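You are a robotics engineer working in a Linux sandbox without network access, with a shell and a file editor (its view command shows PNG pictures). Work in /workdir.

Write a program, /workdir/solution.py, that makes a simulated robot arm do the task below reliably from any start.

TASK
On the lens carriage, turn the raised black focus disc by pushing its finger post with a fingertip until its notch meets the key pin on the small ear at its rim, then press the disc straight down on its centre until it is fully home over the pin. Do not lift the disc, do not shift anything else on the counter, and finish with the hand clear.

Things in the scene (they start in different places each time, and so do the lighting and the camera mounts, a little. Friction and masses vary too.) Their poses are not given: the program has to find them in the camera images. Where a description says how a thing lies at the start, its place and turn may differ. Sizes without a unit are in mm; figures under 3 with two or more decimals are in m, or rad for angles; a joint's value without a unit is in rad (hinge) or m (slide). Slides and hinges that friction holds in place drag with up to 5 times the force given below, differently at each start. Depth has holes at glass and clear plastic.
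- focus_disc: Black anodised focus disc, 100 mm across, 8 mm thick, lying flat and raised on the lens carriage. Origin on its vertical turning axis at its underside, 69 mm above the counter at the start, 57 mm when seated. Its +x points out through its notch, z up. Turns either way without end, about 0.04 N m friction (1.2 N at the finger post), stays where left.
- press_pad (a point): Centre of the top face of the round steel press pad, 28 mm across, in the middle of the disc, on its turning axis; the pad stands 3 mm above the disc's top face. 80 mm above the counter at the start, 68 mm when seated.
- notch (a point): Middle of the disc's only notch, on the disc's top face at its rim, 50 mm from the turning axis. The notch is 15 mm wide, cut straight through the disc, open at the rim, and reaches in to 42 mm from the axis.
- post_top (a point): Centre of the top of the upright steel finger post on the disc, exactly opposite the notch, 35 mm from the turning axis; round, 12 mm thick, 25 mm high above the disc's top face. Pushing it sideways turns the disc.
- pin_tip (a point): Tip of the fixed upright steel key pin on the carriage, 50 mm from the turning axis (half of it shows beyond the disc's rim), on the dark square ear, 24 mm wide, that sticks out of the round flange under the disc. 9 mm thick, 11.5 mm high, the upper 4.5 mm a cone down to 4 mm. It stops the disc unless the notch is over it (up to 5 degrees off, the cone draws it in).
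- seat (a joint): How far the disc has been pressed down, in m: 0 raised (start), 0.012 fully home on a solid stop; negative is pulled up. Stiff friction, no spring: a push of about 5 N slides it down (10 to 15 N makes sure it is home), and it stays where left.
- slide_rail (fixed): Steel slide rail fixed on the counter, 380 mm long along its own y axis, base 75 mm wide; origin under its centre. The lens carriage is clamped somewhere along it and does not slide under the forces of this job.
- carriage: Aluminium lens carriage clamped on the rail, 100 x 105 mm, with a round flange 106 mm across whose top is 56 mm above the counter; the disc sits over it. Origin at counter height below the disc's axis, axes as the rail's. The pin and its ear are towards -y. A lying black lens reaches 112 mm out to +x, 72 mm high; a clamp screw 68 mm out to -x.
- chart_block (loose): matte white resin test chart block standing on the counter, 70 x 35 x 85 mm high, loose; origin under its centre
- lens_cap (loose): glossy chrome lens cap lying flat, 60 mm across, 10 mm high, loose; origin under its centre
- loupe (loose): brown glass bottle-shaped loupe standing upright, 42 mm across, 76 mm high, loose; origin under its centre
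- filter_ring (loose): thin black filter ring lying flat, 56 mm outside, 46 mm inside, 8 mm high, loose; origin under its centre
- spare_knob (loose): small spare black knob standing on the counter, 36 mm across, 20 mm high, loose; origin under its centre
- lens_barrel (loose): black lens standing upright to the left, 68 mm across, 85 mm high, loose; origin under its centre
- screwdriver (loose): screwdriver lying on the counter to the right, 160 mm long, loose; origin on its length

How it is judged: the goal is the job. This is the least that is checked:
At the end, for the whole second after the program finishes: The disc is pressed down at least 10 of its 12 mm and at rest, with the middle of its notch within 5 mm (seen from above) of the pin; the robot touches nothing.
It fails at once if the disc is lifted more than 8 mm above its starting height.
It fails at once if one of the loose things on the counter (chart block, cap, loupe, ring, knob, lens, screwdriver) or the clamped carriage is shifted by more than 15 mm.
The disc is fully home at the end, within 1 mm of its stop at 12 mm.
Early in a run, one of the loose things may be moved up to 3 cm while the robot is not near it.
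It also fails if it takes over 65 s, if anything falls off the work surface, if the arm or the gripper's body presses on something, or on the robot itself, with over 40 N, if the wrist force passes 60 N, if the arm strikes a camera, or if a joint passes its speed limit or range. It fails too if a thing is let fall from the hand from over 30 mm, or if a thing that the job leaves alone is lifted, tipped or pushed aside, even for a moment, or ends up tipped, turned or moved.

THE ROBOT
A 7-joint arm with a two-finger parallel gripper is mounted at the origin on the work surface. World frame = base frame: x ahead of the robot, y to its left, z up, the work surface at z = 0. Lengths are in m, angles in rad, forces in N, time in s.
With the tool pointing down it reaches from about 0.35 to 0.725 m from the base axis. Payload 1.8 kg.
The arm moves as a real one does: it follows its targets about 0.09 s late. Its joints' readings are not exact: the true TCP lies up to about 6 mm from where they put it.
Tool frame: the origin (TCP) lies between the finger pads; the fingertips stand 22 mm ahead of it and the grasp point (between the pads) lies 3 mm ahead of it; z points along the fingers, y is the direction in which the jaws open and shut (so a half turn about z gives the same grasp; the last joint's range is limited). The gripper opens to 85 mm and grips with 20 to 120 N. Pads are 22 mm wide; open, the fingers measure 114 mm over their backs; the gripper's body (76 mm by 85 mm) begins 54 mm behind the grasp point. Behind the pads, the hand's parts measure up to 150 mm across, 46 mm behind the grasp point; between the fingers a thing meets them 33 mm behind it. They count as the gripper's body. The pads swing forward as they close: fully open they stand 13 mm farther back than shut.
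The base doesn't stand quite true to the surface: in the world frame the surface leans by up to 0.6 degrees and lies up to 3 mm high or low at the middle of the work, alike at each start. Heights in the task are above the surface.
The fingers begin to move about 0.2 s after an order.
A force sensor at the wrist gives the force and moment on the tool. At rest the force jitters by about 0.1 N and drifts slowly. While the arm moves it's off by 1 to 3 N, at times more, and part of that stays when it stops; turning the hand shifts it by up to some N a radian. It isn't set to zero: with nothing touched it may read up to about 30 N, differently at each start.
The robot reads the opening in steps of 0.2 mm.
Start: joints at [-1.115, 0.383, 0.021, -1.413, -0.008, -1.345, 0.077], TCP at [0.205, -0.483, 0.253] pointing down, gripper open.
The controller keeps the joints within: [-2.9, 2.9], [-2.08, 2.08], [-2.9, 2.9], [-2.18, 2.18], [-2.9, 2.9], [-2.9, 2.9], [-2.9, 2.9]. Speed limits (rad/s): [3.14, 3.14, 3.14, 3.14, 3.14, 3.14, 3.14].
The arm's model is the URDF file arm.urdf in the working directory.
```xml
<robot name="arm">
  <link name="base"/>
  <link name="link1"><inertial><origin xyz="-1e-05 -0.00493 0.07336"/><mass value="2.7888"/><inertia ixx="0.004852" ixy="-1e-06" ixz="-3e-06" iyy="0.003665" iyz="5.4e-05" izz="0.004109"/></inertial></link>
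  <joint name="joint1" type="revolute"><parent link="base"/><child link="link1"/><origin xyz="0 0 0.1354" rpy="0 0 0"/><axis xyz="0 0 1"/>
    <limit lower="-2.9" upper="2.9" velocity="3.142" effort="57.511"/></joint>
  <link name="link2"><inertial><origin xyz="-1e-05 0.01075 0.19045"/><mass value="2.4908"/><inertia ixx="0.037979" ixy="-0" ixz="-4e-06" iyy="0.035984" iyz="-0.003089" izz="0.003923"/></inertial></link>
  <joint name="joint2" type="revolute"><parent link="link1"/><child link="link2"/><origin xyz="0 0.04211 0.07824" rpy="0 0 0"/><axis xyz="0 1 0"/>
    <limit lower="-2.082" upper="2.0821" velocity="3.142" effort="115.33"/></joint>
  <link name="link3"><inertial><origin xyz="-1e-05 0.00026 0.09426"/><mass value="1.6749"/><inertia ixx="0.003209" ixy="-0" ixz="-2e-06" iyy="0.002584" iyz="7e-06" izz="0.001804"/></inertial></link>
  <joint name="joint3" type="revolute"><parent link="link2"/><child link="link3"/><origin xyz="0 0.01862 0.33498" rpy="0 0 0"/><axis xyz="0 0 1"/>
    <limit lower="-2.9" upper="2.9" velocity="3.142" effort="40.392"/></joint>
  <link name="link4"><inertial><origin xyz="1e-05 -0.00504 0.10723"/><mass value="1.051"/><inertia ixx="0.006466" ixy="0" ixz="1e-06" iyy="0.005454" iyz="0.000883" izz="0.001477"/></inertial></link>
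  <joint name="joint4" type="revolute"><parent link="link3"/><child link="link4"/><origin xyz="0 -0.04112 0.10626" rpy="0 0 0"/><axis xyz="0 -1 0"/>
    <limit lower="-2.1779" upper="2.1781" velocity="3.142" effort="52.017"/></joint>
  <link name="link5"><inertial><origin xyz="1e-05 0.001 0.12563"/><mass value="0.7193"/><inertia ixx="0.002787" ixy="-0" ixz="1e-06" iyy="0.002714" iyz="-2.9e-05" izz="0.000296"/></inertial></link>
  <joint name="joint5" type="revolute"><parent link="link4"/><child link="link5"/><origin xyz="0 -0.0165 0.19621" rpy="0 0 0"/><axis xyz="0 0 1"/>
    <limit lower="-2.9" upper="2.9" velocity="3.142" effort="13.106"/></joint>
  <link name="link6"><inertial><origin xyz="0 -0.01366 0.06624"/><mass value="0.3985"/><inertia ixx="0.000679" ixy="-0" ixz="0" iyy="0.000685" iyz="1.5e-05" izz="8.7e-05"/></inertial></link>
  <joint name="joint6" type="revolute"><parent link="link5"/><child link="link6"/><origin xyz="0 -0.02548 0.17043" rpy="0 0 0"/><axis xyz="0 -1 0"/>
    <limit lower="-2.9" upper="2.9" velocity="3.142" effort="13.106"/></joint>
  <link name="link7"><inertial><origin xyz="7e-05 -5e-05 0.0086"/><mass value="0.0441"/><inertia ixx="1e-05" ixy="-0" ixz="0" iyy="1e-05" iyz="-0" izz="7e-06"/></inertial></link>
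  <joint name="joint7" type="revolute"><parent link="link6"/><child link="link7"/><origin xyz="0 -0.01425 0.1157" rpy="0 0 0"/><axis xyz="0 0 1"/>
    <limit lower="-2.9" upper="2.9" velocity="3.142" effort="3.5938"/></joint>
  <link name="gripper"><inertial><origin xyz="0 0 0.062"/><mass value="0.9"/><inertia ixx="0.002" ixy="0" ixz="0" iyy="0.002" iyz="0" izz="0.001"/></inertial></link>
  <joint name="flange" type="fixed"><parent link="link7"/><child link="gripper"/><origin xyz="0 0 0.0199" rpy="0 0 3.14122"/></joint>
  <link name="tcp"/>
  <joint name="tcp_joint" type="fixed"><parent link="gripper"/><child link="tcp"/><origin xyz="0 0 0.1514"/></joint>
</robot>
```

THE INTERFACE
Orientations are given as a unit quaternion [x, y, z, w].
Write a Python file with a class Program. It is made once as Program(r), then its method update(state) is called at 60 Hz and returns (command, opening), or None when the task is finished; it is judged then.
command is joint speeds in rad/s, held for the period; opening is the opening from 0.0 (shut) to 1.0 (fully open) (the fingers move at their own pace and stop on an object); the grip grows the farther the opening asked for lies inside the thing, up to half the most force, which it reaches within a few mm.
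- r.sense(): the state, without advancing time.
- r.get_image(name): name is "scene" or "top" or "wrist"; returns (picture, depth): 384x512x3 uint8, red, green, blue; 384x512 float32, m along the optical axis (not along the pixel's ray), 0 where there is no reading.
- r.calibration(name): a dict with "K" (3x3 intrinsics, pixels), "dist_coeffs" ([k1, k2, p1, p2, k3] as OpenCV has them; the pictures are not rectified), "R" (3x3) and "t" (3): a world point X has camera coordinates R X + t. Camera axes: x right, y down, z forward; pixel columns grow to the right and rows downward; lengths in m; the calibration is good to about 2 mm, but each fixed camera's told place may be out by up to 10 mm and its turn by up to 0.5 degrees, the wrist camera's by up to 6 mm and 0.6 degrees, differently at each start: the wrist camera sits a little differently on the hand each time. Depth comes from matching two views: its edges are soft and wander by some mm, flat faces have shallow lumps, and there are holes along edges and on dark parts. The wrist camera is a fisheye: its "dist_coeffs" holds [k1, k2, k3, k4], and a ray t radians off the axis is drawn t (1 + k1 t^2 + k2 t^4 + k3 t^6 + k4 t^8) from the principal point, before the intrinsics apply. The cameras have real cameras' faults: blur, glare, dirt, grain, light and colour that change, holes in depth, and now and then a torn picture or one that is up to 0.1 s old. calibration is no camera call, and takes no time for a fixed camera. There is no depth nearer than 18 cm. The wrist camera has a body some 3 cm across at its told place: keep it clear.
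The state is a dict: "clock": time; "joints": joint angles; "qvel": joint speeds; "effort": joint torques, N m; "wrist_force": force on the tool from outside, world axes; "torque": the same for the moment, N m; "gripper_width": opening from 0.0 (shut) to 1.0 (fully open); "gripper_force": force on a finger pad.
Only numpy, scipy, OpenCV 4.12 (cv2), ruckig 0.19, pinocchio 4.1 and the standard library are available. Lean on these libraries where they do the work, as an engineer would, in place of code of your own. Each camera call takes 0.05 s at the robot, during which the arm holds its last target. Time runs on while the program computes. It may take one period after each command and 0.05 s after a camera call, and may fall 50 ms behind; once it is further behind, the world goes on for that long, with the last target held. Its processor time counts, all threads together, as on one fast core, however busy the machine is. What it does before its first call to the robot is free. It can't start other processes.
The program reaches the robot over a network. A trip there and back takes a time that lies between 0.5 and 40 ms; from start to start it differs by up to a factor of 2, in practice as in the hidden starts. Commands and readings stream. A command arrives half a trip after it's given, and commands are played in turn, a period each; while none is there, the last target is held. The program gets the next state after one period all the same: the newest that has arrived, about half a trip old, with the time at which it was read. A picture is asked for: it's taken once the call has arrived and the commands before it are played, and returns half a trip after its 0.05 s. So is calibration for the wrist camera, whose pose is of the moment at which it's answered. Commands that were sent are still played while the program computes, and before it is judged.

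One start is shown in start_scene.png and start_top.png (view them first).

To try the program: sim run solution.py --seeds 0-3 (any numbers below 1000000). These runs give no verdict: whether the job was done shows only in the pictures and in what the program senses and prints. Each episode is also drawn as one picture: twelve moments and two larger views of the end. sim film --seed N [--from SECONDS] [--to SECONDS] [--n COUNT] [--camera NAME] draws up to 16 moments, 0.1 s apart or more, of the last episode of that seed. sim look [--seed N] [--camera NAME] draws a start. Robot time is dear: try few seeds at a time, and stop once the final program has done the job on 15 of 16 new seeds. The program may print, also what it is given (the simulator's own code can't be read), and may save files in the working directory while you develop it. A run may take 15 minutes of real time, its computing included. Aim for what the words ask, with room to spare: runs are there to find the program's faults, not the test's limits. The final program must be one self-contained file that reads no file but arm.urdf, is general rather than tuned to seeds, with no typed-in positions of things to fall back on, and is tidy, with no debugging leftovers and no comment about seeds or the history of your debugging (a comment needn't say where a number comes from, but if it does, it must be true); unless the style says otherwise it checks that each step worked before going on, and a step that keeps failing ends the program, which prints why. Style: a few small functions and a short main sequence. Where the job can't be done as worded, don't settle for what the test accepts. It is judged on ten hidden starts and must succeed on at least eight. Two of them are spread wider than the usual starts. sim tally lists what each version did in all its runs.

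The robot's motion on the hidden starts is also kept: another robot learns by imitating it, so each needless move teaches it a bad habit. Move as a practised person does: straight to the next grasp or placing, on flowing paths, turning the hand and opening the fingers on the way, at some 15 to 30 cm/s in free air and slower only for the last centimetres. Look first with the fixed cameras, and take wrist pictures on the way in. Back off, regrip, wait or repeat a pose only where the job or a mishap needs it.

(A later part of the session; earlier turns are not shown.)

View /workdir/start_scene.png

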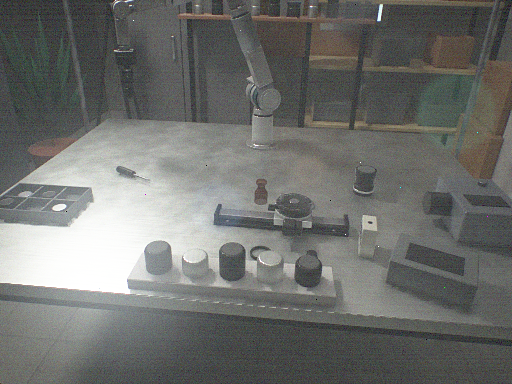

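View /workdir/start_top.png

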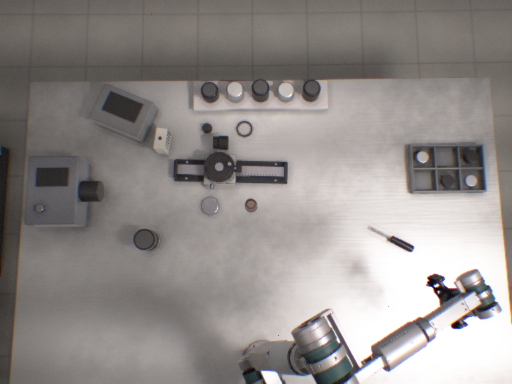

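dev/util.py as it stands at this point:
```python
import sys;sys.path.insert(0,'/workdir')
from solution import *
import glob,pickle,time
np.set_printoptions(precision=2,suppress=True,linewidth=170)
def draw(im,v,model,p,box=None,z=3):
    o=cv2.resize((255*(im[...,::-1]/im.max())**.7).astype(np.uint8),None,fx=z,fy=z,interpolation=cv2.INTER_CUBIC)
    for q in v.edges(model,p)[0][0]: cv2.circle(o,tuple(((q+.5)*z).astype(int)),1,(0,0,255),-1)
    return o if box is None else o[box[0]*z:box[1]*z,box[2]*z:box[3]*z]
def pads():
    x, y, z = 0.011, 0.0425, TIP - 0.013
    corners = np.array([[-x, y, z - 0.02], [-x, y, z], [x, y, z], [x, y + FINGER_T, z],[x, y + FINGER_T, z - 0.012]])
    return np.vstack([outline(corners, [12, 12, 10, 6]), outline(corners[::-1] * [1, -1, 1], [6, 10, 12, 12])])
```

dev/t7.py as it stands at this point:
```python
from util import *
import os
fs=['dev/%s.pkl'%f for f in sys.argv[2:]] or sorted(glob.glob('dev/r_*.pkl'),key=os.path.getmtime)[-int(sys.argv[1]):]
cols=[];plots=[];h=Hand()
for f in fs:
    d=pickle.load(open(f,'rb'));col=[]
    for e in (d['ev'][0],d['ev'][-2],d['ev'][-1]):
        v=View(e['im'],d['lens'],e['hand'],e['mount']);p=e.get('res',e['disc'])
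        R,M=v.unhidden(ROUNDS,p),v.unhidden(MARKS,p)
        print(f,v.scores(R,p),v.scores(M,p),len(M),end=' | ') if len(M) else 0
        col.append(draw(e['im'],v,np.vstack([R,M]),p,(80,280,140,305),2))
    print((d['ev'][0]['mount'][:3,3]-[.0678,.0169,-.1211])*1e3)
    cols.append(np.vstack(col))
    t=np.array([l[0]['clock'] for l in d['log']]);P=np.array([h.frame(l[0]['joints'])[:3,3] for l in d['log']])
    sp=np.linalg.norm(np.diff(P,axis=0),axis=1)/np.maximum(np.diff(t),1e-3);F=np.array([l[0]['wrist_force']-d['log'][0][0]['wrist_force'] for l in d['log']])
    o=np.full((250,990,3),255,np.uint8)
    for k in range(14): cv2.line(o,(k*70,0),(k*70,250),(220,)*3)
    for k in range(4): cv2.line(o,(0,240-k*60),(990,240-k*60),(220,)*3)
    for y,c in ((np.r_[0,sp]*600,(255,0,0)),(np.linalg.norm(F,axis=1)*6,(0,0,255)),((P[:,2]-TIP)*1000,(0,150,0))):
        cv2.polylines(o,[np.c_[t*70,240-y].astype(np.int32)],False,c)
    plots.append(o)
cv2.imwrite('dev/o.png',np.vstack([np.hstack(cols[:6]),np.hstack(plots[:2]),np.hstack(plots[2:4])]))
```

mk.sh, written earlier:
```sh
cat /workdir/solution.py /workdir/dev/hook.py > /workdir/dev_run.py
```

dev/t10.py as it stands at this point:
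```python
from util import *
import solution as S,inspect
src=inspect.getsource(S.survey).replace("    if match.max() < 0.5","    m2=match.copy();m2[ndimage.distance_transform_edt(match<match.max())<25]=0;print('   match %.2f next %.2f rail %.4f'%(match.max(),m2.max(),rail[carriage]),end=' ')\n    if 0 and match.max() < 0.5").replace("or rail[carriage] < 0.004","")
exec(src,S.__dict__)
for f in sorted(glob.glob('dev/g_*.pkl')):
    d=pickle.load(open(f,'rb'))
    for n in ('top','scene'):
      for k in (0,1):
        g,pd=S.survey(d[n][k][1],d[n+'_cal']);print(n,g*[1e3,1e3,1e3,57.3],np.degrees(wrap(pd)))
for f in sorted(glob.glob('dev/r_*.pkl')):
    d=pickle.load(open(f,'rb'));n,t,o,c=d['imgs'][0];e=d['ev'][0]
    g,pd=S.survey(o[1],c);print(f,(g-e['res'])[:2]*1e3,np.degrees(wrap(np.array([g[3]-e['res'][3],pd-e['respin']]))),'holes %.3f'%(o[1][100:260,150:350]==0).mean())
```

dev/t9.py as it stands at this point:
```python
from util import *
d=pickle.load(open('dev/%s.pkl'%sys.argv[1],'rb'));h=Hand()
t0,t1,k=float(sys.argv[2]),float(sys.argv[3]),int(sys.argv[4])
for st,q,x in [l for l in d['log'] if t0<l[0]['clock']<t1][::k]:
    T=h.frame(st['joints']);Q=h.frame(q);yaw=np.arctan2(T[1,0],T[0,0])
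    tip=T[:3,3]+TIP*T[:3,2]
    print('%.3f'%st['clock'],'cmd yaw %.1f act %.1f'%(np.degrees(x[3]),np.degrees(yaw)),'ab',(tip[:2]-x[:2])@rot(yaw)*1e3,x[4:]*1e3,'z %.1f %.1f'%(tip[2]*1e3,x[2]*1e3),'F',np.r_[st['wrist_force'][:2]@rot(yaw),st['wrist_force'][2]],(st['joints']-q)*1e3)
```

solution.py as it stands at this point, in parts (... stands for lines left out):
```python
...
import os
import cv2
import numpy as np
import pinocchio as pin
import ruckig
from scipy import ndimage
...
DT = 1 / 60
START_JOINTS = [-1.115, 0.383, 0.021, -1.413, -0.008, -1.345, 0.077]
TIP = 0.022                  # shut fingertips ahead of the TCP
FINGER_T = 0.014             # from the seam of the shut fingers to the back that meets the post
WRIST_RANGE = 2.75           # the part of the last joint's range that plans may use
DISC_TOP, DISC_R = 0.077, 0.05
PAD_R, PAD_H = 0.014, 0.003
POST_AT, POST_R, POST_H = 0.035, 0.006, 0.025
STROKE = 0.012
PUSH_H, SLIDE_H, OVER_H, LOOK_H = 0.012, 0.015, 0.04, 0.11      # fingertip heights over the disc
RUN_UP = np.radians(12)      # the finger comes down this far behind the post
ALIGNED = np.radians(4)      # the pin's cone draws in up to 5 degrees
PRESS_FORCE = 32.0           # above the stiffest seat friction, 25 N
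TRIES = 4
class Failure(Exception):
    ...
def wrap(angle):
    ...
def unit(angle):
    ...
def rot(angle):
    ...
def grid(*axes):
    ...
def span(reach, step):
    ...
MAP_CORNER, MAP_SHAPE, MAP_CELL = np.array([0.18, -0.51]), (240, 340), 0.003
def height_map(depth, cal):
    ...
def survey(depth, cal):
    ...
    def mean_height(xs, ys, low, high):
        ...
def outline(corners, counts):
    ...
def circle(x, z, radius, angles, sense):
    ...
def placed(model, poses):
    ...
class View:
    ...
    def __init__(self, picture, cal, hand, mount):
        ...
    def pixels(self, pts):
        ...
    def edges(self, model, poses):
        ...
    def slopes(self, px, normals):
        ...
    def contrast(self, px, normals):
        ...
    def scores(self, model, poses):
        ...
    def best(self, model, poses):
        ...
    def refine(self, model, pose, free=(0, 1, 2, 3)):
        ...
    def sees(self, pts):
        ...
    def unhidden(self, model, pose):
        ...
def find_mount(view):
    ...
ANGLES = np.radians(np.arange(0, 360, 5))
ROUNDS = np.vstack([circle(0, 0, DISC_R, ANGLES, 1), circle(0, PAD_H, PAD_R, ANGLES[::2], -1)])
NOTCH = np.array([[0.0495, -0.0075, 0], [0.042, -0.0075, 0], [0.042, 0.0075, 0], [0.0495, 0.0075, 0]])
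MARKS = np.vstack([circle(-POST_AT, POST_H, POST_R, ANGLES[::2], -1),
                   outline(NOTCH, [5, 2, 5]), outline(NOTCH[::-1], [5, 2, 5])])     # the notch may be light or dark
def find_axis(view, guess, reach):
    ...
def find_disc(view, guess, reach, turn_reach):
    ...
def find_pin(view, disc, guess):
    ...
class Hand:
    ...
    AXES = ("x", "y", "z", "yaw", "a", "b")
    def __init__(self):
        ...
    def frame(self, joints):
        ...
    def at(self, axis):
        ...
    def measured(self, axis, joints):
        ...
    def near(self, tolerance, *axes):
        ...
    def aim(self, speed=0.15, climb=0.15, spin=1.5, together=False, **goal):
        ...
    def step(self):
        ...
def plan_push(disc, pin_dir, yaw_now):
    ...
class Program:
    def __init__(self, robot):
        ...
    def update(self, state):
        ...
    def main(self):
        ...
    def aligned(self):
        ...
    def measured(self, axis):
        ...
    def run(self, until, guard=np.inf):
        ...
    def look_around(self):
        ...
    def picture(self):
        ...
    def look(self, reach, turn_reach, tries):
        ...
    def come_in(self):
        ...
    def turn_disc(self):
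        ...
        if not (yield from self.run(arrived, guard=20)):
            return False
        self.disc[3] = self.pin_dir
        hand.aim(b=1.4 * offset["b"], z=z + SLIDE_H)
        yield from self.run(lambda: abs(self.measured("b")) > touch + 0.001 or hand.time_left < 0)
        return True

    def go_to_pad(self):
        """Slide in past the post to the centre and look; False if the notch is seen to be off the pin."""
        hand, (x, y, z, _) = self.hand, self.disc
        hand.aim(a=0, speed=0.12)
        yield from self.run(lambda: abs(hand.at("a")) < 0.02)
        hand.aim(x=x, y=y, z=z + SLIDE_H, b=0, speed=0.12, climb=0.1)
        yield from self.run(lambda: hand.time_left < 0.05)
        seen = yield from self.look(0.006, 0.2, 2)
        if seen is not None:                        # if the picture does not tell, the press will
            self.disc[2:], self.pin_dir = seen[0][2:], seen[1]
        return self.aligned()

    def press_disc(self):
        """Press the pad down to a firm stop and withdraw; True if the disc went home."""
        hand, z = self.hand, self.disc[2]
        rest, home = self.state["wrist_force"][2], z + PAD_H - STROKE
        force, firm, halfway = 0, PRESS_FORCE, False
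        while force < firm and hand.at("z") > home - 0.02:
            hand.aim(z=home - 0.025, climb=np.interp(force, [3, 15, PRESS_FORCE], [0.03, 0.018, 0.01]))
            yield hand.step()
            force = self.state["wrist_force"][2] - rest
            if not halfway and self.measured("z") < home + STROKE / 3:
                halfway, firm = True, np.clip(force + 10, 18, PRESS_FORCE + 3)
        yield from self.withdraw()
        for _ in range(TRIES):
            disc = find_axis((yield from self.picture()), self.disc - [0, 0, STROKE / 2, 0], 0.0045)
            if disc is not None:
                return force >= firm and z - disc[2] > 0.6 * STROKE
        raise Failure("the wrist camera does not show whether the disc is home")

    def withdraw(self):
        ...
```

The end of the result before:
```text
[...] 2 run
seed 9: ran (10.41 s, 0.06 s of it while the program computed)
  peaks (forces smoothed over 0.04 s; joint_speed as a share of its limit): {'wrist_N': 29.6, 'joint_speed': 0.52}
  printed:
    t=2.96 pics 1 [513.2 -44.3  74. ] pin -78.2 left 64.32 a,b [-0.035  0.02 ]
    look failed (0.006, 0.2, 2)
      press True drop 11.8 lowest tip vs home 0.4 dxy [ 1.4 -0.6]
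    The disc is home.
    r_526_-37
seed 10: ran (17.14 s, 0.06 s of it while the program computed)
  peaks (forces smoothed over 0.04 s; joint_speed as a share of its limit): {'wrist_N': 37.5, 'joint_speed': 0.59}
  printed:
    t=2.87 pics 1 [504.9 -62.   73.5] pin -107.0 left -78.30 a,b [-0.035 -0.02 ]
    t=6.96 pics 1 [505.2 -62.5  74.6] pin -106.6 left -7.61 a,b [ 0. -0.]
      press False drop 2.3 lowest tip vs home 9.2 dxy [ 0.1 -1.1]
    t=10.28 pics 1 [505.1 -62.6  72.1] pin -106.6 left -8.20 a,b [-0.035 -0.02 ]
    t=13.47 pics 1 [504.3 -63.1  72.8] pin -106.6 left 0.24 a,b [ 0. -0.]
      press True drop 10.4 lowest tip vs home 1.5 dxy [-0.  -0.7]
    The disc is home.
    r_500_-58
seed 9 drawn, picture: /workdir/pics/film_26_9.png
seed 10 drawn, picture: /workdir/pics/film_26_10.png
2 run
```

```bash
cd /workdir; cat > dev/t11.py <<'E'
from util import *
d=pickle.load(open('dev/r_526_-37.pkl','rb'));o=[]
for e in d['ev']:
    v=View(e['im'],d['lens'],e['hand'],e['mount']);p=find_axis(v,e['disc'],.02)
    H=p+grid([0],[0],[0],span(.2,.02));M=v.unhidden(MARKS,p);sc=v.scores(M,H);print(p*[1e3,1e3,1e3,57.3],sc,find_pin(v,p,e['pin'])*57.3)
    o.append(draw(e['im'],v,np.vstack([M]),H[sc.argmax()],(60,280,140,305),3))
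cv2.imwrite('dev/o.png',np.hstack(o))
E
python3 dev/t11.py; python3 dev/t9.py r_526_-37 5 9.6 6 | cut -c1-120
```

View /workdir/dev/o.png

```text
[513.15 -44.34  74.31 215.02] [0.03 0.02 0.02 0.01 0.02 0.03 0.06 0.13 0.19 0.23 0.36 0.54 0.59 0.58 0.53 0.36 0.2  0.14 0.11 0.07 0.05] -78.20897192724179
[514.52 -44.34  75.56 -78.21] [0.03 0.03 0.08 0.04 0.12 0.17 0.15 0.06 0.04 0.02 0.01 0.03 0.02 0.04 0.04 0.01 0.04 0.03 0.04 0.04 0.07] -78.38087192724178
[514.48 -44.57  75.53 -78.21] [0.04 0.03 0.03 0.05 0.24 0.15 0.21 0.02 0.05 0.06 0.06 0.01 0.03 0.02 0.01 0.   0.02 0.   0.03 0.06 0.13] -78.20897192724179
[514.63 -44.9   62.34 -78.21] [0.08 0.1  0.1  0.09 0.09 0.14 0.37 0.47 0.35 0.13 0.11 0.11 0.1  0.07 0.05 0.09 0.06 0.05 0.03 0.04 0.03] -78.20897192724179
5.008 cmd yaw -86.2 act -85.9 ab [-32.82  21.65] [-35.  20.] z 83.8 86.0 F [ 2.69 -1.96 -3.32] [-0.54  5.43 -1.03  1.27 
5.108 cmd yaw -86.2 act -86.0 ab [-32.94  20.97] [-35.  20.] z 83.9 86.0 F [ 2.42 -1.6  -4.33] [-1.72  4.16 -0.98 -0.16 
5.208 cmd yaw -86.2 act -86.0 ab [-33.19  20.23] [-35.    20.39] z 84.3 86.4 F [ 2.42 -1.82 -4.68] [-1.88  2.83 -0.95 -2
5.308 cmd yaw -86.2 act -86.1 ab [-33.54  19.63] [-35.    23.34] z 84.8 88.3 F [ 2.63 -1.32 -5.44] [ -1.36  -1.47  -1.01
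5.408 cmd yaw -86.2 act -86.2 ab [-34.81  19.03] [-35.    26.95] z 86.5 89.0 F [ 2.07 -2.3  -3.79] [ -0.8   -7.54  -0.97
5.508 cmd yaw -86.2 act -86.1 ab [-35.84  24.13] [-34.92  28.  ] z 89.8 89.0 F [ 1.71 -3.37 -2.95] [  2.18  -7.33  -0.97
5.608 cmd yaw -86.2 act -85.9 ab [-37.38  27.57] [-32.75  28.  ] z 90.0 89.0 F [ 2.1  -2.9  -3.68] [ 9.2  -4.16 -0.95 -4
5.708 cmd yaw -86.2 act -85.9 ab [-37.31  27.83] [-25.5  28. ] z 89.4 89.0 F [ 2.27 -2.74 -3.81] [20.47 -3.46 -0.07 -4.4
5.808 cmd yaw -86.2 act -85.9 ab [-29.78  27.97] [-15.15  27.98] z 89.2 89.0 F [ 1.4  -2.99 -3.93] [26.74 -3.44 -0.15 -5
5.908 cmd yaw -86.2 act -86.0 ab [-18.35  27.87] [-5.68 26.42] z 89.0 89.0 F [ 1.69 -3.06 -3.74] [24.26 -0.14 -0.32 -0.5
6.008 cmd yaw -86.2 act -86.2 ab [-7.24 26.6 ] [-0.79 20.25] z 88.9 89.0 F [ 1.69 -2.31 -3.98] [13.4  11.01 -0.35 18.44 
6.108 cmd yaw -86.2 act -86.5 ab [ 3.16 21.98] [-0.   11.28] z 88.0 89.0 F [ 3.62 -2.77 -4.45] [ -0.27  23.43  -1.77  36
6.208 cmd yaw -86.2 act -86.4 ab [ 2.04 13.27] [0.  3.5] z 87.7 89.0 F [ 1.49 -2.66 -4.49] [ -1.69  21.95  -0.43  33.11 
6.308 cmd yaw -86.2 act -86.0 ab [-1.41  4.32] [0.   0.27] z 88.4 89.0 F [ 2.08 -2.92 -3.06] [  3.96  11.26   0.01  16.7
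6.475 cmd yaw -86.2 act -86.1 ab [-0.69 -0.44] [0. 0.] z 88.7 89.0 F [ 1.87 -2.6  -3.81] [ 1.14  1.23  0.01  1.1   0.26 
6.642 cmd yaw -86.2 act -86.2 ab [-0.29 -0.44] [0. 0.] z 88.7 89.0 F [ 1.77 -2.86 -3.72] [ 0.35  0.64  0.04 -0.09  0.19 
6.742 cmd yaw -86.2 act -86.2 ab [-0.41 -0.35] [0. 0.] z 88.7 88.4 F [ 1.9  -2.83 -3.8 ] [ 0.61 -0.31  0.05  0.51  0.19 
6.842 cmd yaw -86.2 act -86.1 ab [-0.58 -0.14] [0. 0.] z 88.5 85.6 F [ 1.88 -2.84 -3.66] [ 0.99 -3.82  0.04  2.85  0.26 
6.942 cmd yaw -86.2 act -86.1 ab [-0.83  0.26] [0. 0.] z 87.6 82.6 F [ 2.38 -2.96 -3.5 ] [ 1.48 -7.65  0.03  3.47  0.45 
7.042 cmd yaw -86.2 act -86.1 ab [-1.28  0.46] [0. 0.] z 85.0 79.6 F [ 1.61 -3.22 -3.91] [ 1.79 -8.44  0.1   3.53  1.51 
7.142 cmd yaw -86.2 act -86.1 ab [-0.62  0.18] [0. 0.] z 81.4 76.6 F [ 2.24 -2.87 -3.76] [ 1.2  -7.3   0.01  3.29  0.23 
7.242 cmd yaw -86.2 act -86.1 ab [-0.68 -0.01] [0. 0.] z 77.8 73.6 F [ 1.24 -3.64  2.38] [ 0.87 -6.17  0.07  3.37  0.98 
7.342 cmd yaw -86.2 act -86.1 ab [-0.68  0.04] [0. 0.] z 76.0 71.4 F [ 1.13 -5.26  4.84] [ 0.86 -6.76 -0.02  3.97  1.22 
7.442 cmd yaw -86.2 act -86.1 ab [-0.7   0.04] [0. 0.] z 73.7 69.3 F [ 0.87 -5.68  4.92] [ 0.88 -6.5  -0.01  3.61  1.22 
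7.542 cmd yaw -86.2 act -86.1 ab [-0.68  0.05] [0. 0.] z 71.9 67.0 F [ 0.62 -6.28  6.71] [  0.97  -7.32   0.03   4.05   
7.642 cmd yaw -86.2 act -86.1 ab [-0.67  0.05] [0. 0.] z 69.5 65.1 F [ 0.74 -5.76  4.86] [ 0.88 -6.68  0.03  3.43  1.01 
7.742 cmd yaw -86.2 act -86.1 ab [-0.67  0.04] [0. 0.] z 67.4 62.8 F [ 0.7  -5.58  5.37] [ 0.93 -6.99  0.04  3.62  0.91 
7.842 cmd yaw -86.2 act -86.1 ab [-0.67  0.05] [0. 0.] z 65.7 60.4 F [ 0.07 -6.8  10.16] [  1.02  -7.88   0.05   4.38   
7.942 cmd yaw -86.2 act -86.1 ab [-0.65  0.11] [0. 0.] z 65.5 59.5 F [ -1.34 -10.41  21.96] [  1.16  -8.89  -0.1    4.83
8.042 cmd yaw -86.2 act -86.1 ab [-0.64  0.13] [0. 0.] z 65.4 63.6 F [ -1.58 -11.51  24.72] [ 1.18 -3.25 -0.15  0.54  0.
8.142 cmd yaw -86.2 act -86.1 ab [-0.66  0.04] [0. 0.] z 65.6 73.6 F [-0.29 -6.98 12.64] [  1.04   9.9    0.03 -10.     
8.242 cmd yaw -86.2 act -86.1 ab [-0.65 -1.87] [0. 0.] z 67.9 87.8 F [ 2.08 -1.99 -5.57] [  0.46  24.93   0.09 -23.9   -
8.342 cmd yaw -86.2 act -86.1 ab [-0.02 -3.79] [0. 0.] z 80.7 102.8 F [ 2.11 -2.37 -4.24] [ -0.06  26.9    0.03 -27.36  
8.442 cmd yaw -86.2 act -86.2 ab [ 0.18 -1.65] [0. 0.] z 95.7 117.8 F [ 2.56 -2.4  -4.87] [  0.08  25.72   0.07 -28.61  
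8.542 cmd yaw -86.2 act -86.2 ab [-0.11 -1.6 ] [0. 0.] z 110.7 132.7 F [ 2.87 -3.67 -2.8 ] [  0.46  24.15   0.05 -30.12 
8.642 cmd yaw -86.2 act -86.2 ab [ 0.11 -1.44] [0. 0.] z 125.6 145.2 F [ 1.7  -3.24 -4.04] [  0.42  20.36  -0.02 -28.21 
8.742 cmd yaw -86.2 act -86.2 ab [-0.03 -1.18] [0. 0.] z 138.7 152.2 F [ 1.33 -3.31 -3.23] [  0.46  13.44  -0.   -20.08 
8.842 cmd yaw -86.2 act -86.2 ab [ 0.02 -0.86] [0. 0.] z 147.8 154.0 F [ 2.01 -2.76 -3.41] [ 0.44  6.13 -0.04 -9.32 -1.2
8.942 cmd yaw -86.2 act -86.2 ab [-0.2  -0.62] [0. 0.] z 151.5 154.0 F [ 1.78 -2.83 -3.91] [ 0.45  2.49 -0.02 -3.68 -0.3
```

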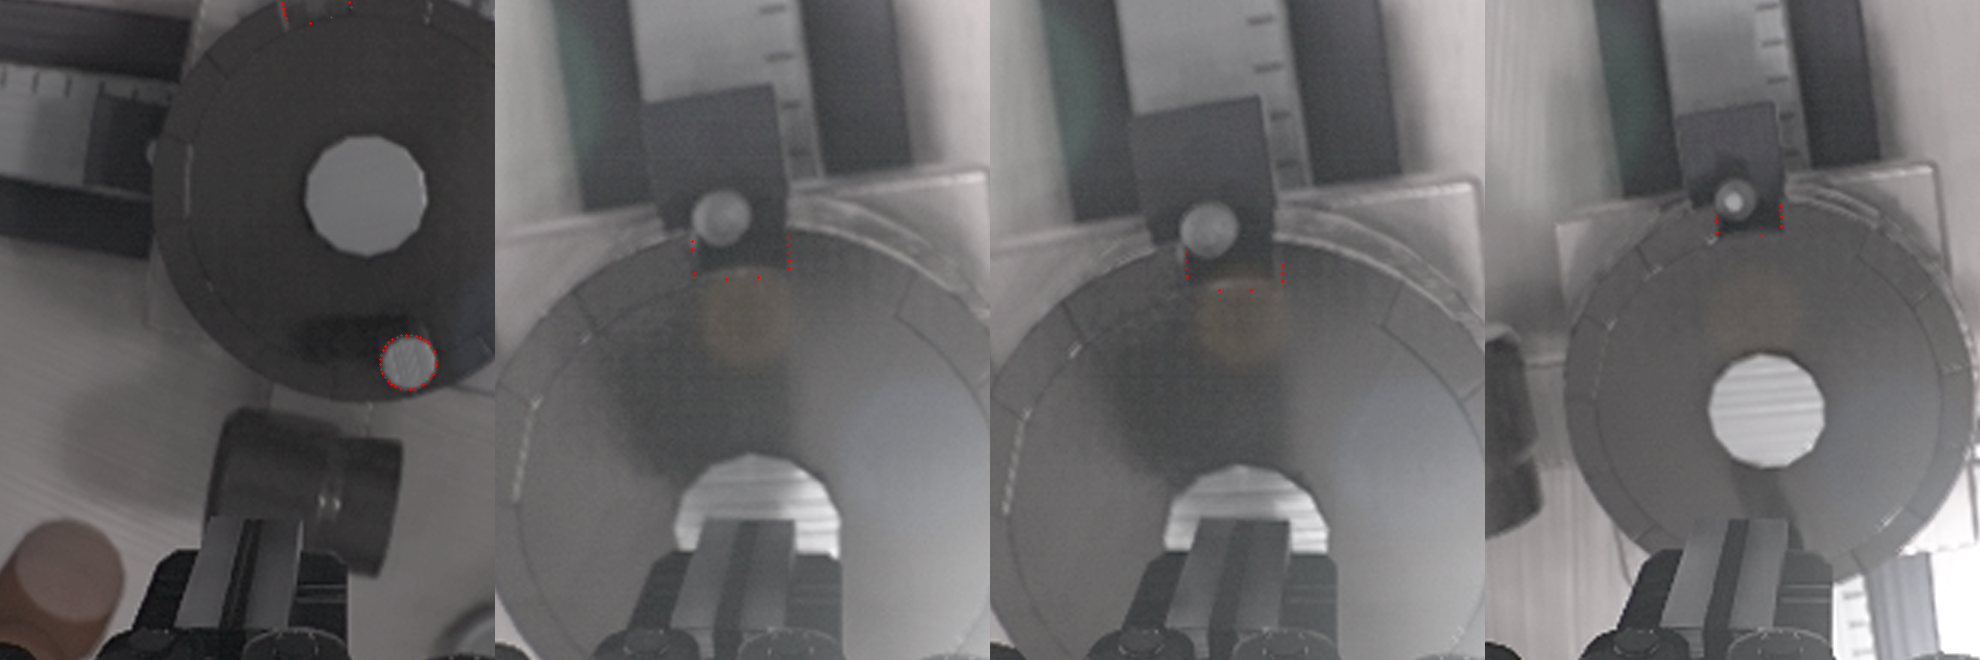

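```bash
cd /workdir; python3 - <<'E'
s=open('solution.py').read()
def rep(a,b,n=1):
    global s
    assert s.count(a)==n,a
    s=s.replace(a,b)
i=s.index("    def go_to_pad");j=s.index("    def press_disc")
s=s[:i]+'''    def go_to_pad(self):
        """Slide in past the post to the centre, looking on the way; False if the notch is seen off the pin."""
        hand, (x, y, z, _) = self.hand, self.disc
        checked = False
        if hand.at("a") < 0:                        # the post is about to pass behind the fingers
            yield from self.run(lambda: hand.near(0, "b"))
            checked = yield from self.check_turn()
        if self.aligned():
            hand.aim(a=0, speed=0.12)
            yield from self.run(lambda: abs(hand.at("a")) < 0.02)
            hand.aim(x=x, y=y, z=z + SLIDE_H, b=0, speed=0.12, climb=0.1)
            yield from self.run(lambda: hand.time_left < 0.05)
            if not checked:
                yield from self.check_turn()
        return self.aligned()

    def check_turn(self):
        """Measure the disc's turn and height anew. False if the picture does not tell; the press then will."""
        seen = yield from self.look(0.006, 0.25, 1)
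        if seen is not None:
            self.disc[2:], self.pin_dir = seen[0][2:], seen[1]
        return seen is not None

'''+s[j:]
rep('hand.near(0, "b")','hand.near(1e-4, "b")')
open('solution.py','w').write(s)
E
sh dev/mk.sh; sim run dev_run.py --seeds 9-14; python3 dev/t7.py 6
```

View /workdir/dev/o.png

```text
seed 9: ran (10.34 s, 0.06 s of it while the program computed)
  peaks (forces smoothed over 0.04 s; joint_speed as a share of its limit): {'wrist_N': 29.56, 'joint_speed': 0.52}
  printed:
    t=2.96 pics 1 [513.2 -44.3  74. ] pin -78.2 left 64.32 a,b [-0.035  0.02 ]
    look failed (0.006, 0.25, 1)
    look failed (0.006, 0.25, 1)
      press True drop 11.7 lowest tip vs home 0.4 dxy [ 1.6 -0.6]
    The disc is home.
    r_526_-37
seed 10: ran (10.89 s, 0.06 s of it while the program computed)
  peaks (forces smoothed over 0.04 s; joint_speed as a share of its limit): {'wrist_N': 27.63, 'joint_speed': 0.59}
  printed:
    t=2.87 pics 1 [504.9 -62.   73.5] pin -107.0 left -78.30 a,b [-0.035 -0.02 ]
    look failed (0.006, 0.25, 1)
    t=7.16 pics 1 [505.7 -62.5  74.5] pin -107.1 left -0.75 a,b [ 0. -0.]
      press True drop 12.1 lowest tip vs home -0.1 dxy [ 0.1 -1.1]
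    The disc is home.
    r_500_-58
seed 11: ran (10.05 s, 0.05 s of it while the program computed)
  peaks (forces smoothed over 0.04 s; joint_speed as a share of its limit): {'wrist_N': 31.04, 'joint_speed': 0.52}
  printed:
    t=2.87 pics 1 [507.2 -60.9  74.1] pin -88.5 left 60.08 a,b [-0.035  0.02 ]
    t=5.42 pics 1 [508.  -61.3  74.6] pin -87.6 left -1.48 a,b [-0.035  0.028]
      press True drop 11.6 lowest tip vs home -0.2 dxy [-0.2 -0.8]
    The disc is home.
    r_496_-62
seed 12: ran (11.54 s)
  peaks (forces smoothed over 0.04 s; joint_speed as a share of its limit): {'wrist_N': 26.0, 'joint_speed': 0.58}
  printed:
    t=3.27 pics 1 [563.1  44.4  74.4] pin -111.7 left -105.21 a,b [-0.035 -0.02 ]
    t=6.91 pics 1 [562.4  43.2  74.8] pin -111.5 left -1.52 a,b [-0.035 -0.028]
      press True drop 12.3 lowest tip vs home -0.2 dxy [ 0.5 -1.1]
    The disc is home.
    r_566_55
seed 13: ran (10.67 s)
  peaks (forces smoothed over 0.04 s; joint_speed as a share of its limit): {'wrist_N': 25.11, 'joint_speed': 0.48}
  printed:
    t=3.36 pics 1 [620.5  56.9  73.6] pin -82.4 left 54.74 a,b [-0.035  0.02 ]
    t=5.97 pics 1 [620.9  56.3  74.7] pin -81.5 left -2.32 a,b [-0.035  0.028]
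      press True drop 12.9 lowest tip vs home -0.4 dxy [ 1.1 -0.9]
    The disc is home.
    r_632_68
seed 14: ran (11.92 s, 0.06 s of it while the program computed)
  peaks (forces smoothed over 0.04 s; joint_speed as a share of its limit): {'wrist_N': 29.87, 'joint_speed': 0.55}
  printed:
    t=3.41 pics 1 [506.4  61.6  74.4] pin -62.1 left 166.46 a,b [ 0.01 -0.02]
    t=8.22 pics 1 [505.   61.3  75.1] pin -61.7 left 1.47 a,b [ 0. -0.]
      press True drop 12.6 lowest tip vs home -0.2 dxy [-1.1 -0.2]
    The disc is home.
    r_502_70
seed 9 drawn, picture: /workdir/pics/film_32_9.png
seed 10 drawn, picture: /workdir/pics/film_32_10.png
seed 11 drawn, picture: /workdir/pics/film_32_11.png
seed 12 drawn, picture: /workdir/pics/film_32_12.png
seed 13 drawn, picture: /workdir/pics/film_32_13.png
seed 14 drawn, picture: /workdir/pics/film_32_14.png
6 run
dev/r_526_-37.pkl [0.71] [0.58] 60 | dev/r_526_-37.pkl [0.33] [0.04] 24 | dev/r_526_-37.pkl [0.65] [0.08] 24 | [ 0.77 -3.68  0.74]
dev/r_500_-58.pkl [0.67] [0.57] 60 | dev/r_500_-58.pkl [0.75] [0.6] 24 | dev/r_500_-58.pkl [0.71] [0.67] 24 | [ 3.94  2.76 -3.2 ]
dev/r_496_-62.pkl [0.67] [0.68] 60 | dev/r_496_-62.pkl [0.68] [0.56] 60 | dev/r_496_-62.pkl [0.69] [0.48] 24 | [ 5.44 -3.44 -2.72]
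dev/r_566_55.pkl [0.76] [0.54] 60 | dev/r_566_55.pkl [0.72] [0.39] 42 | dev/r_566_55.pkl [0.77] [0.55] 24 | [-1.36 -0.88  3.25]
dev/r_632_68.pkl [0.74] [0.67] 60 | dev/r_632_68.pkl [0.75] [0.47] 60 | dev/r_632_68.pkl [0.7] [0.55] 24 | [ 0.81 -4.52  2.06]
dev/r_502_70.pkl [0.73] [0.85] 36 | dev/r_502_70.pkl [0.77] [0.8] 36 | dev/r_502_70.pkl [0.71] [0.87] 36 | [ 3.15 -2.5   0.52]
```

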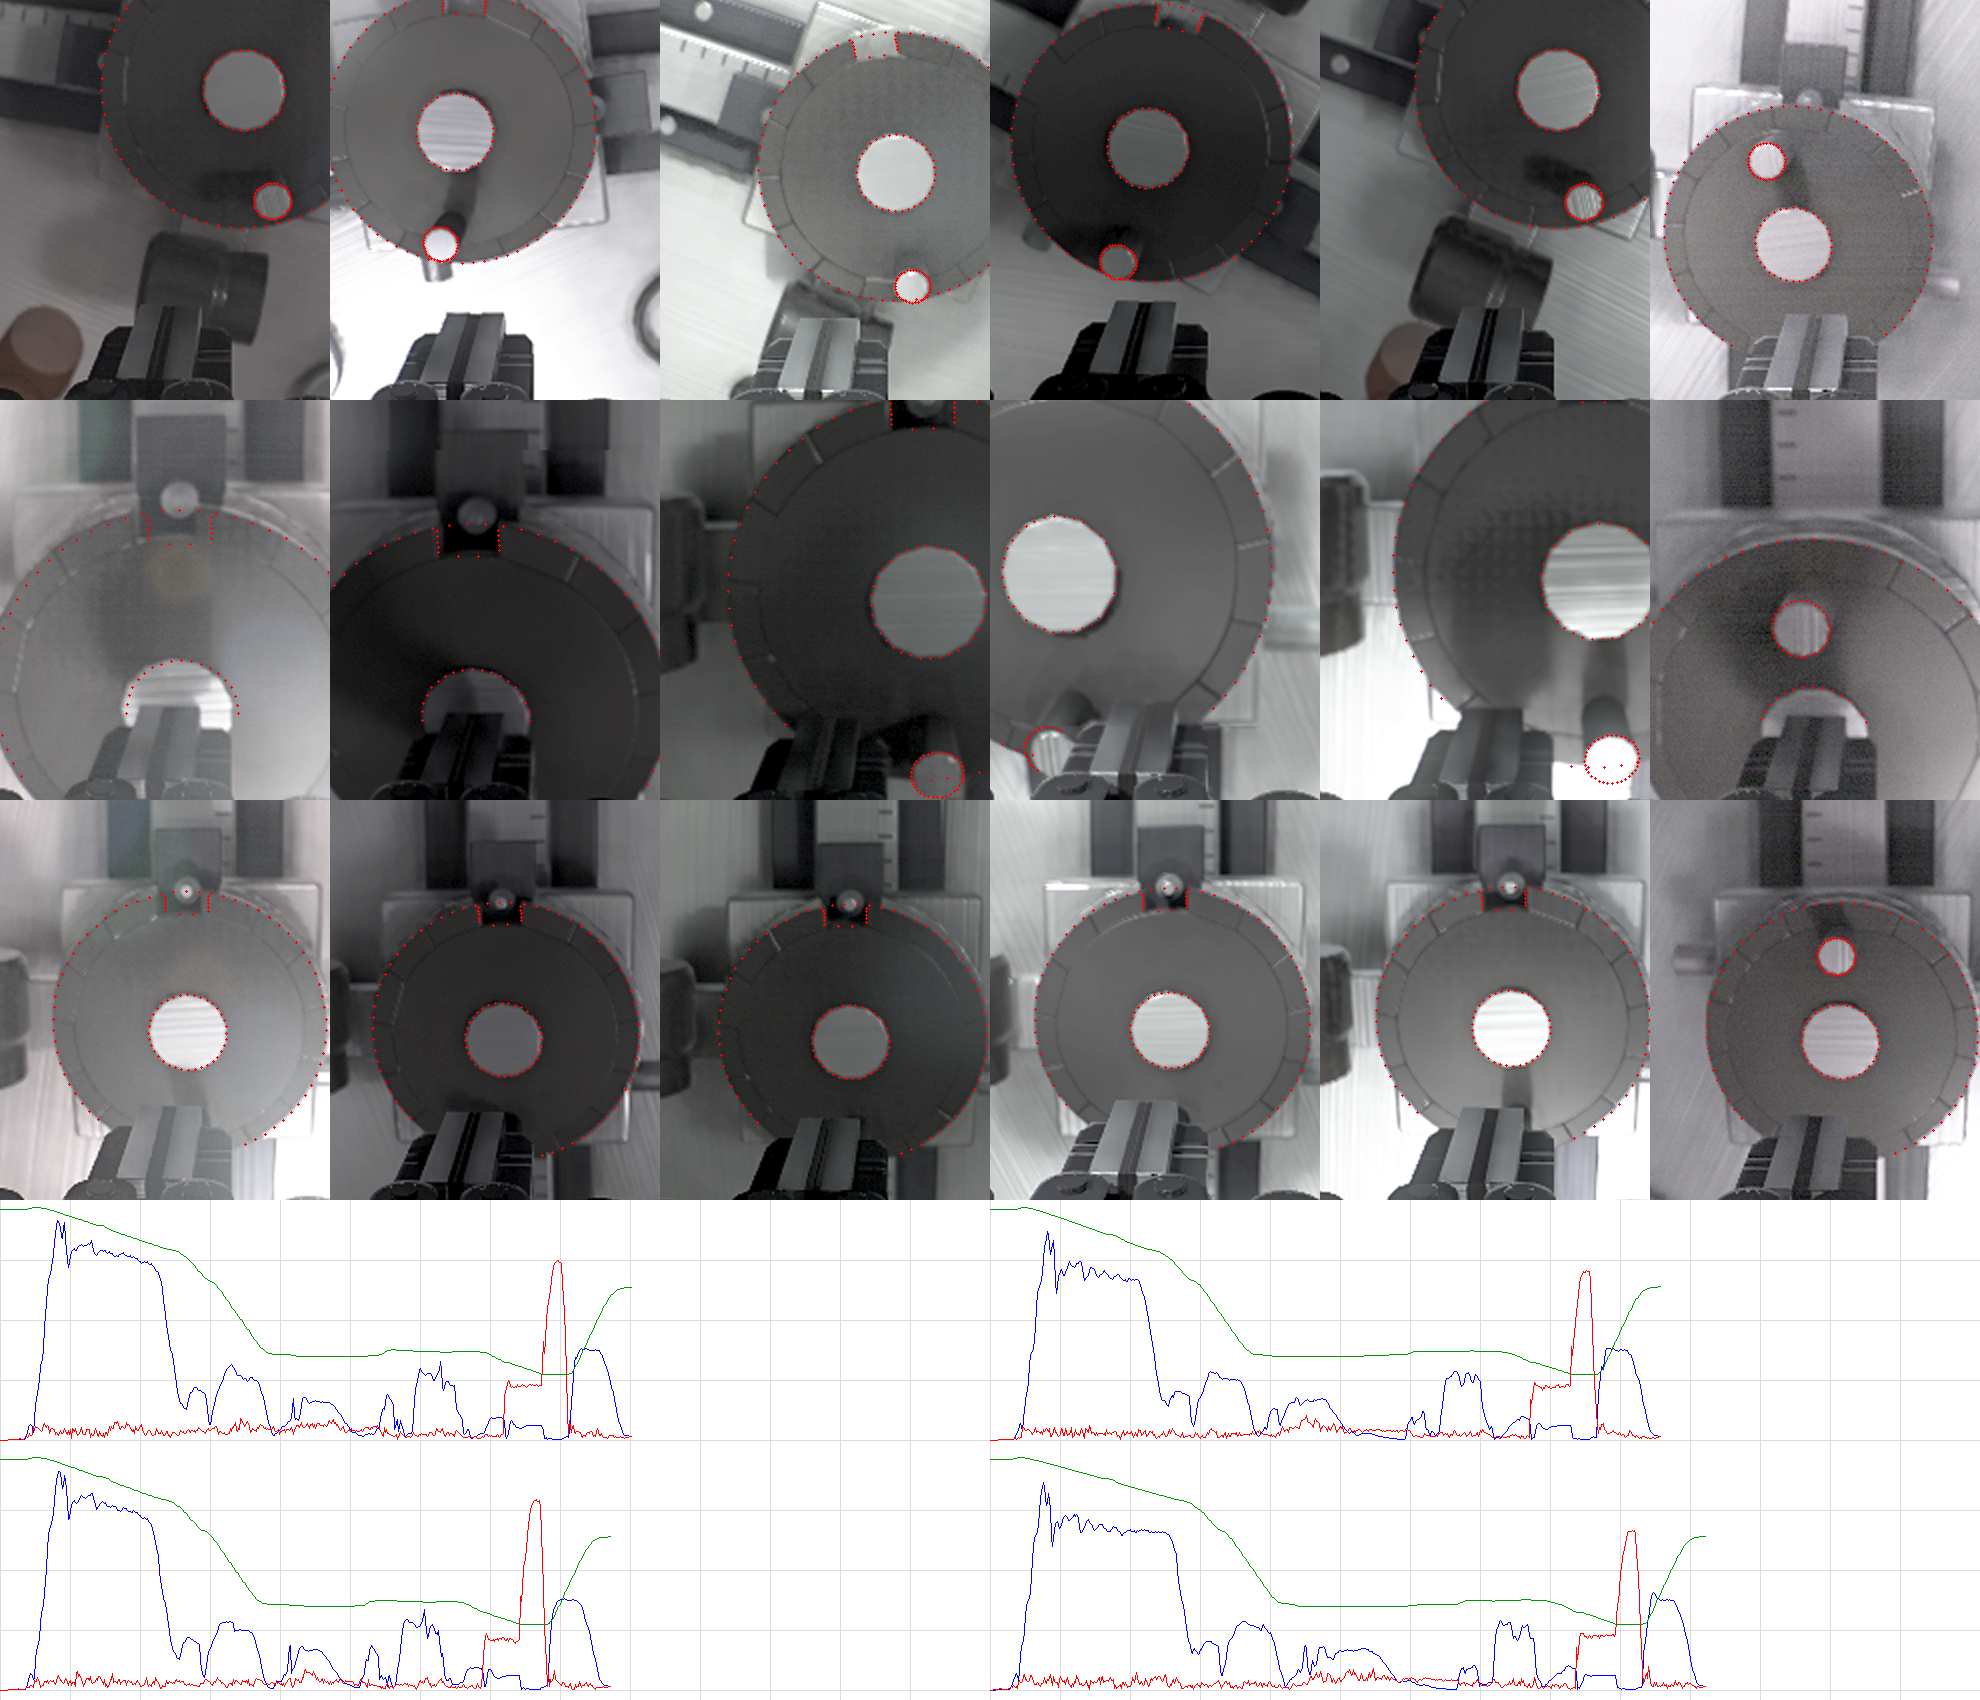

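```bash
cd /workdir; cat > dev/t12.py <<'E'
from util import *
A=[];B=[]
for f in sorted(glob.glob('dev/r_*.pkl')):
    if '556_13' in f: continue
    d=pickle.load(open(f,'rb'));a,b=d['ev'][0],d['ev'][-1]
    y=[np.arctan2(e['hand'][1,0],e['hand'][0,0]) for e in (a,b)]
    A.append(np.c_[rot(y[1])-rot(y[0]),np.eye(2)]);B.append((b['res']-a['res'])[:2]*1e3)
    print(f,np.degrees(y),B[-1],[round(np.degrees(wrap(e['respin']-a['respin'])),2) for e in d['ev'][1:] if 'respin' in e])
A=np.vstack(A);B=np.hstack(B)
for k in (2,4):
    x=np.linalg.lstsq(A[:,:k],B,rcond=None)[0];print(x,B.std(),(B-A[:,:k]@x).std())
d=pickle.load(open('dev/r_500_-58.pkl','rb'));o=[]
for f in ('r_500_-58','r_526_-37'):
    d=pickle.load(open('dev/%s.pkl'%f,'rb'));e=d['ev'][1]
    v=View(e['im'],d['lens'],e['hand'],e['mount']);p=find_axis(v,e['disc'],.006);M=v.unhidden(MARKS,p)
    H=p+grid([0],[0],[0],span(.25,.02));sc=v.scores(M,H);print(len(M),sc)
    o.append(draw(e['im'],v,M,H[sc.argmax()],(40,300,100,330),3))
cv2.imwrite('dev/o.png',np.hstack(o))
E
python3 dev/t12.py
```

View /workdir/dev/o.png

```text
dev/r_434_227.pkl [102.13 -55.6 ] [-0.26 -0.31] [np.float64(0.17), np.float64(-0.17), np.float64(0.0)]
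dev/r_478_110.pkl [121.14 -52.16] [0.58 0.74] [np.float64(0.0)]
dev/r_490_-106.pkl [  74.17 -104.48] [1.43 0.35] [np.float64(0.17)]
dev/r_494_-14.pkl [-1.92 93.19] [ 0.62 -0.15] [np.float64(0.17), np.float64(0.17), np.float64(0.0)]
dev/r_496_-62.pkl [-158.1   -88.44] [-0.17 -0.78] [np.float64(0.86)]
dev/r_500_-58.pkl [ -23.98 -106.96] [ 0.11 -1.13] [np.float64(-0.17)]
dev/r_502_70.pkl [-56.1  117.93] [-1.07 -0.18] [np.float64(0.34)]
dev/r_518_58.pkl [ 68.16 -87.15] [0.71 0.1 ] [np.float64(0.0)]
dev/r_520_-49.pkl [ 70.17 -87.78] [ 0.04 -0.18] [np.float64(0.17)]
dev/r_526_-37.pkl [-157.1   -78.16] [ 1.55 -0.61] []
dev/r_526_122.pkl [-79.1   75.31] [-0.88 -0.34] [np.float64(0.0)]
dev/r_548_68.pkl [-42.06  90.56] [0.82 0.24] [np.float64(0.34)]
dev/r_566_55.pkl [   7.06 -111.64] [ 0.48 -1.07] [np.float64(0.17)]
dev/r_632_68.pkl [-151.08  -82.24] [ 1.07 -0.94] [np.float64(0.86)]
[0.05 0.22] 0.7338948890282057 0.680577157871841
[ 0.02  0.17  0.29 -0.28] 0.7338948890282057 0.6235313244587465
43 [0.06 0.06 0.1  0.09 0.08 0.12 0.11 0.07 0.11 0.14 0.18 0.16 0.19 0.26 0.2  0.23 0.18 0.11 0.09 0.07 0.06 0.1  0.03 0.08 0.06 0.11]
49 [0.05 0.03 0.02 0.02 0.02 0.03 0.03 0.05 0.05 0.04 0.06 0.11 0.23 0.28 0.28 0.28 0.25 0.15 0.12 0.11 0.1  0.07 0.08 0.08 0.04 0.01]
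```

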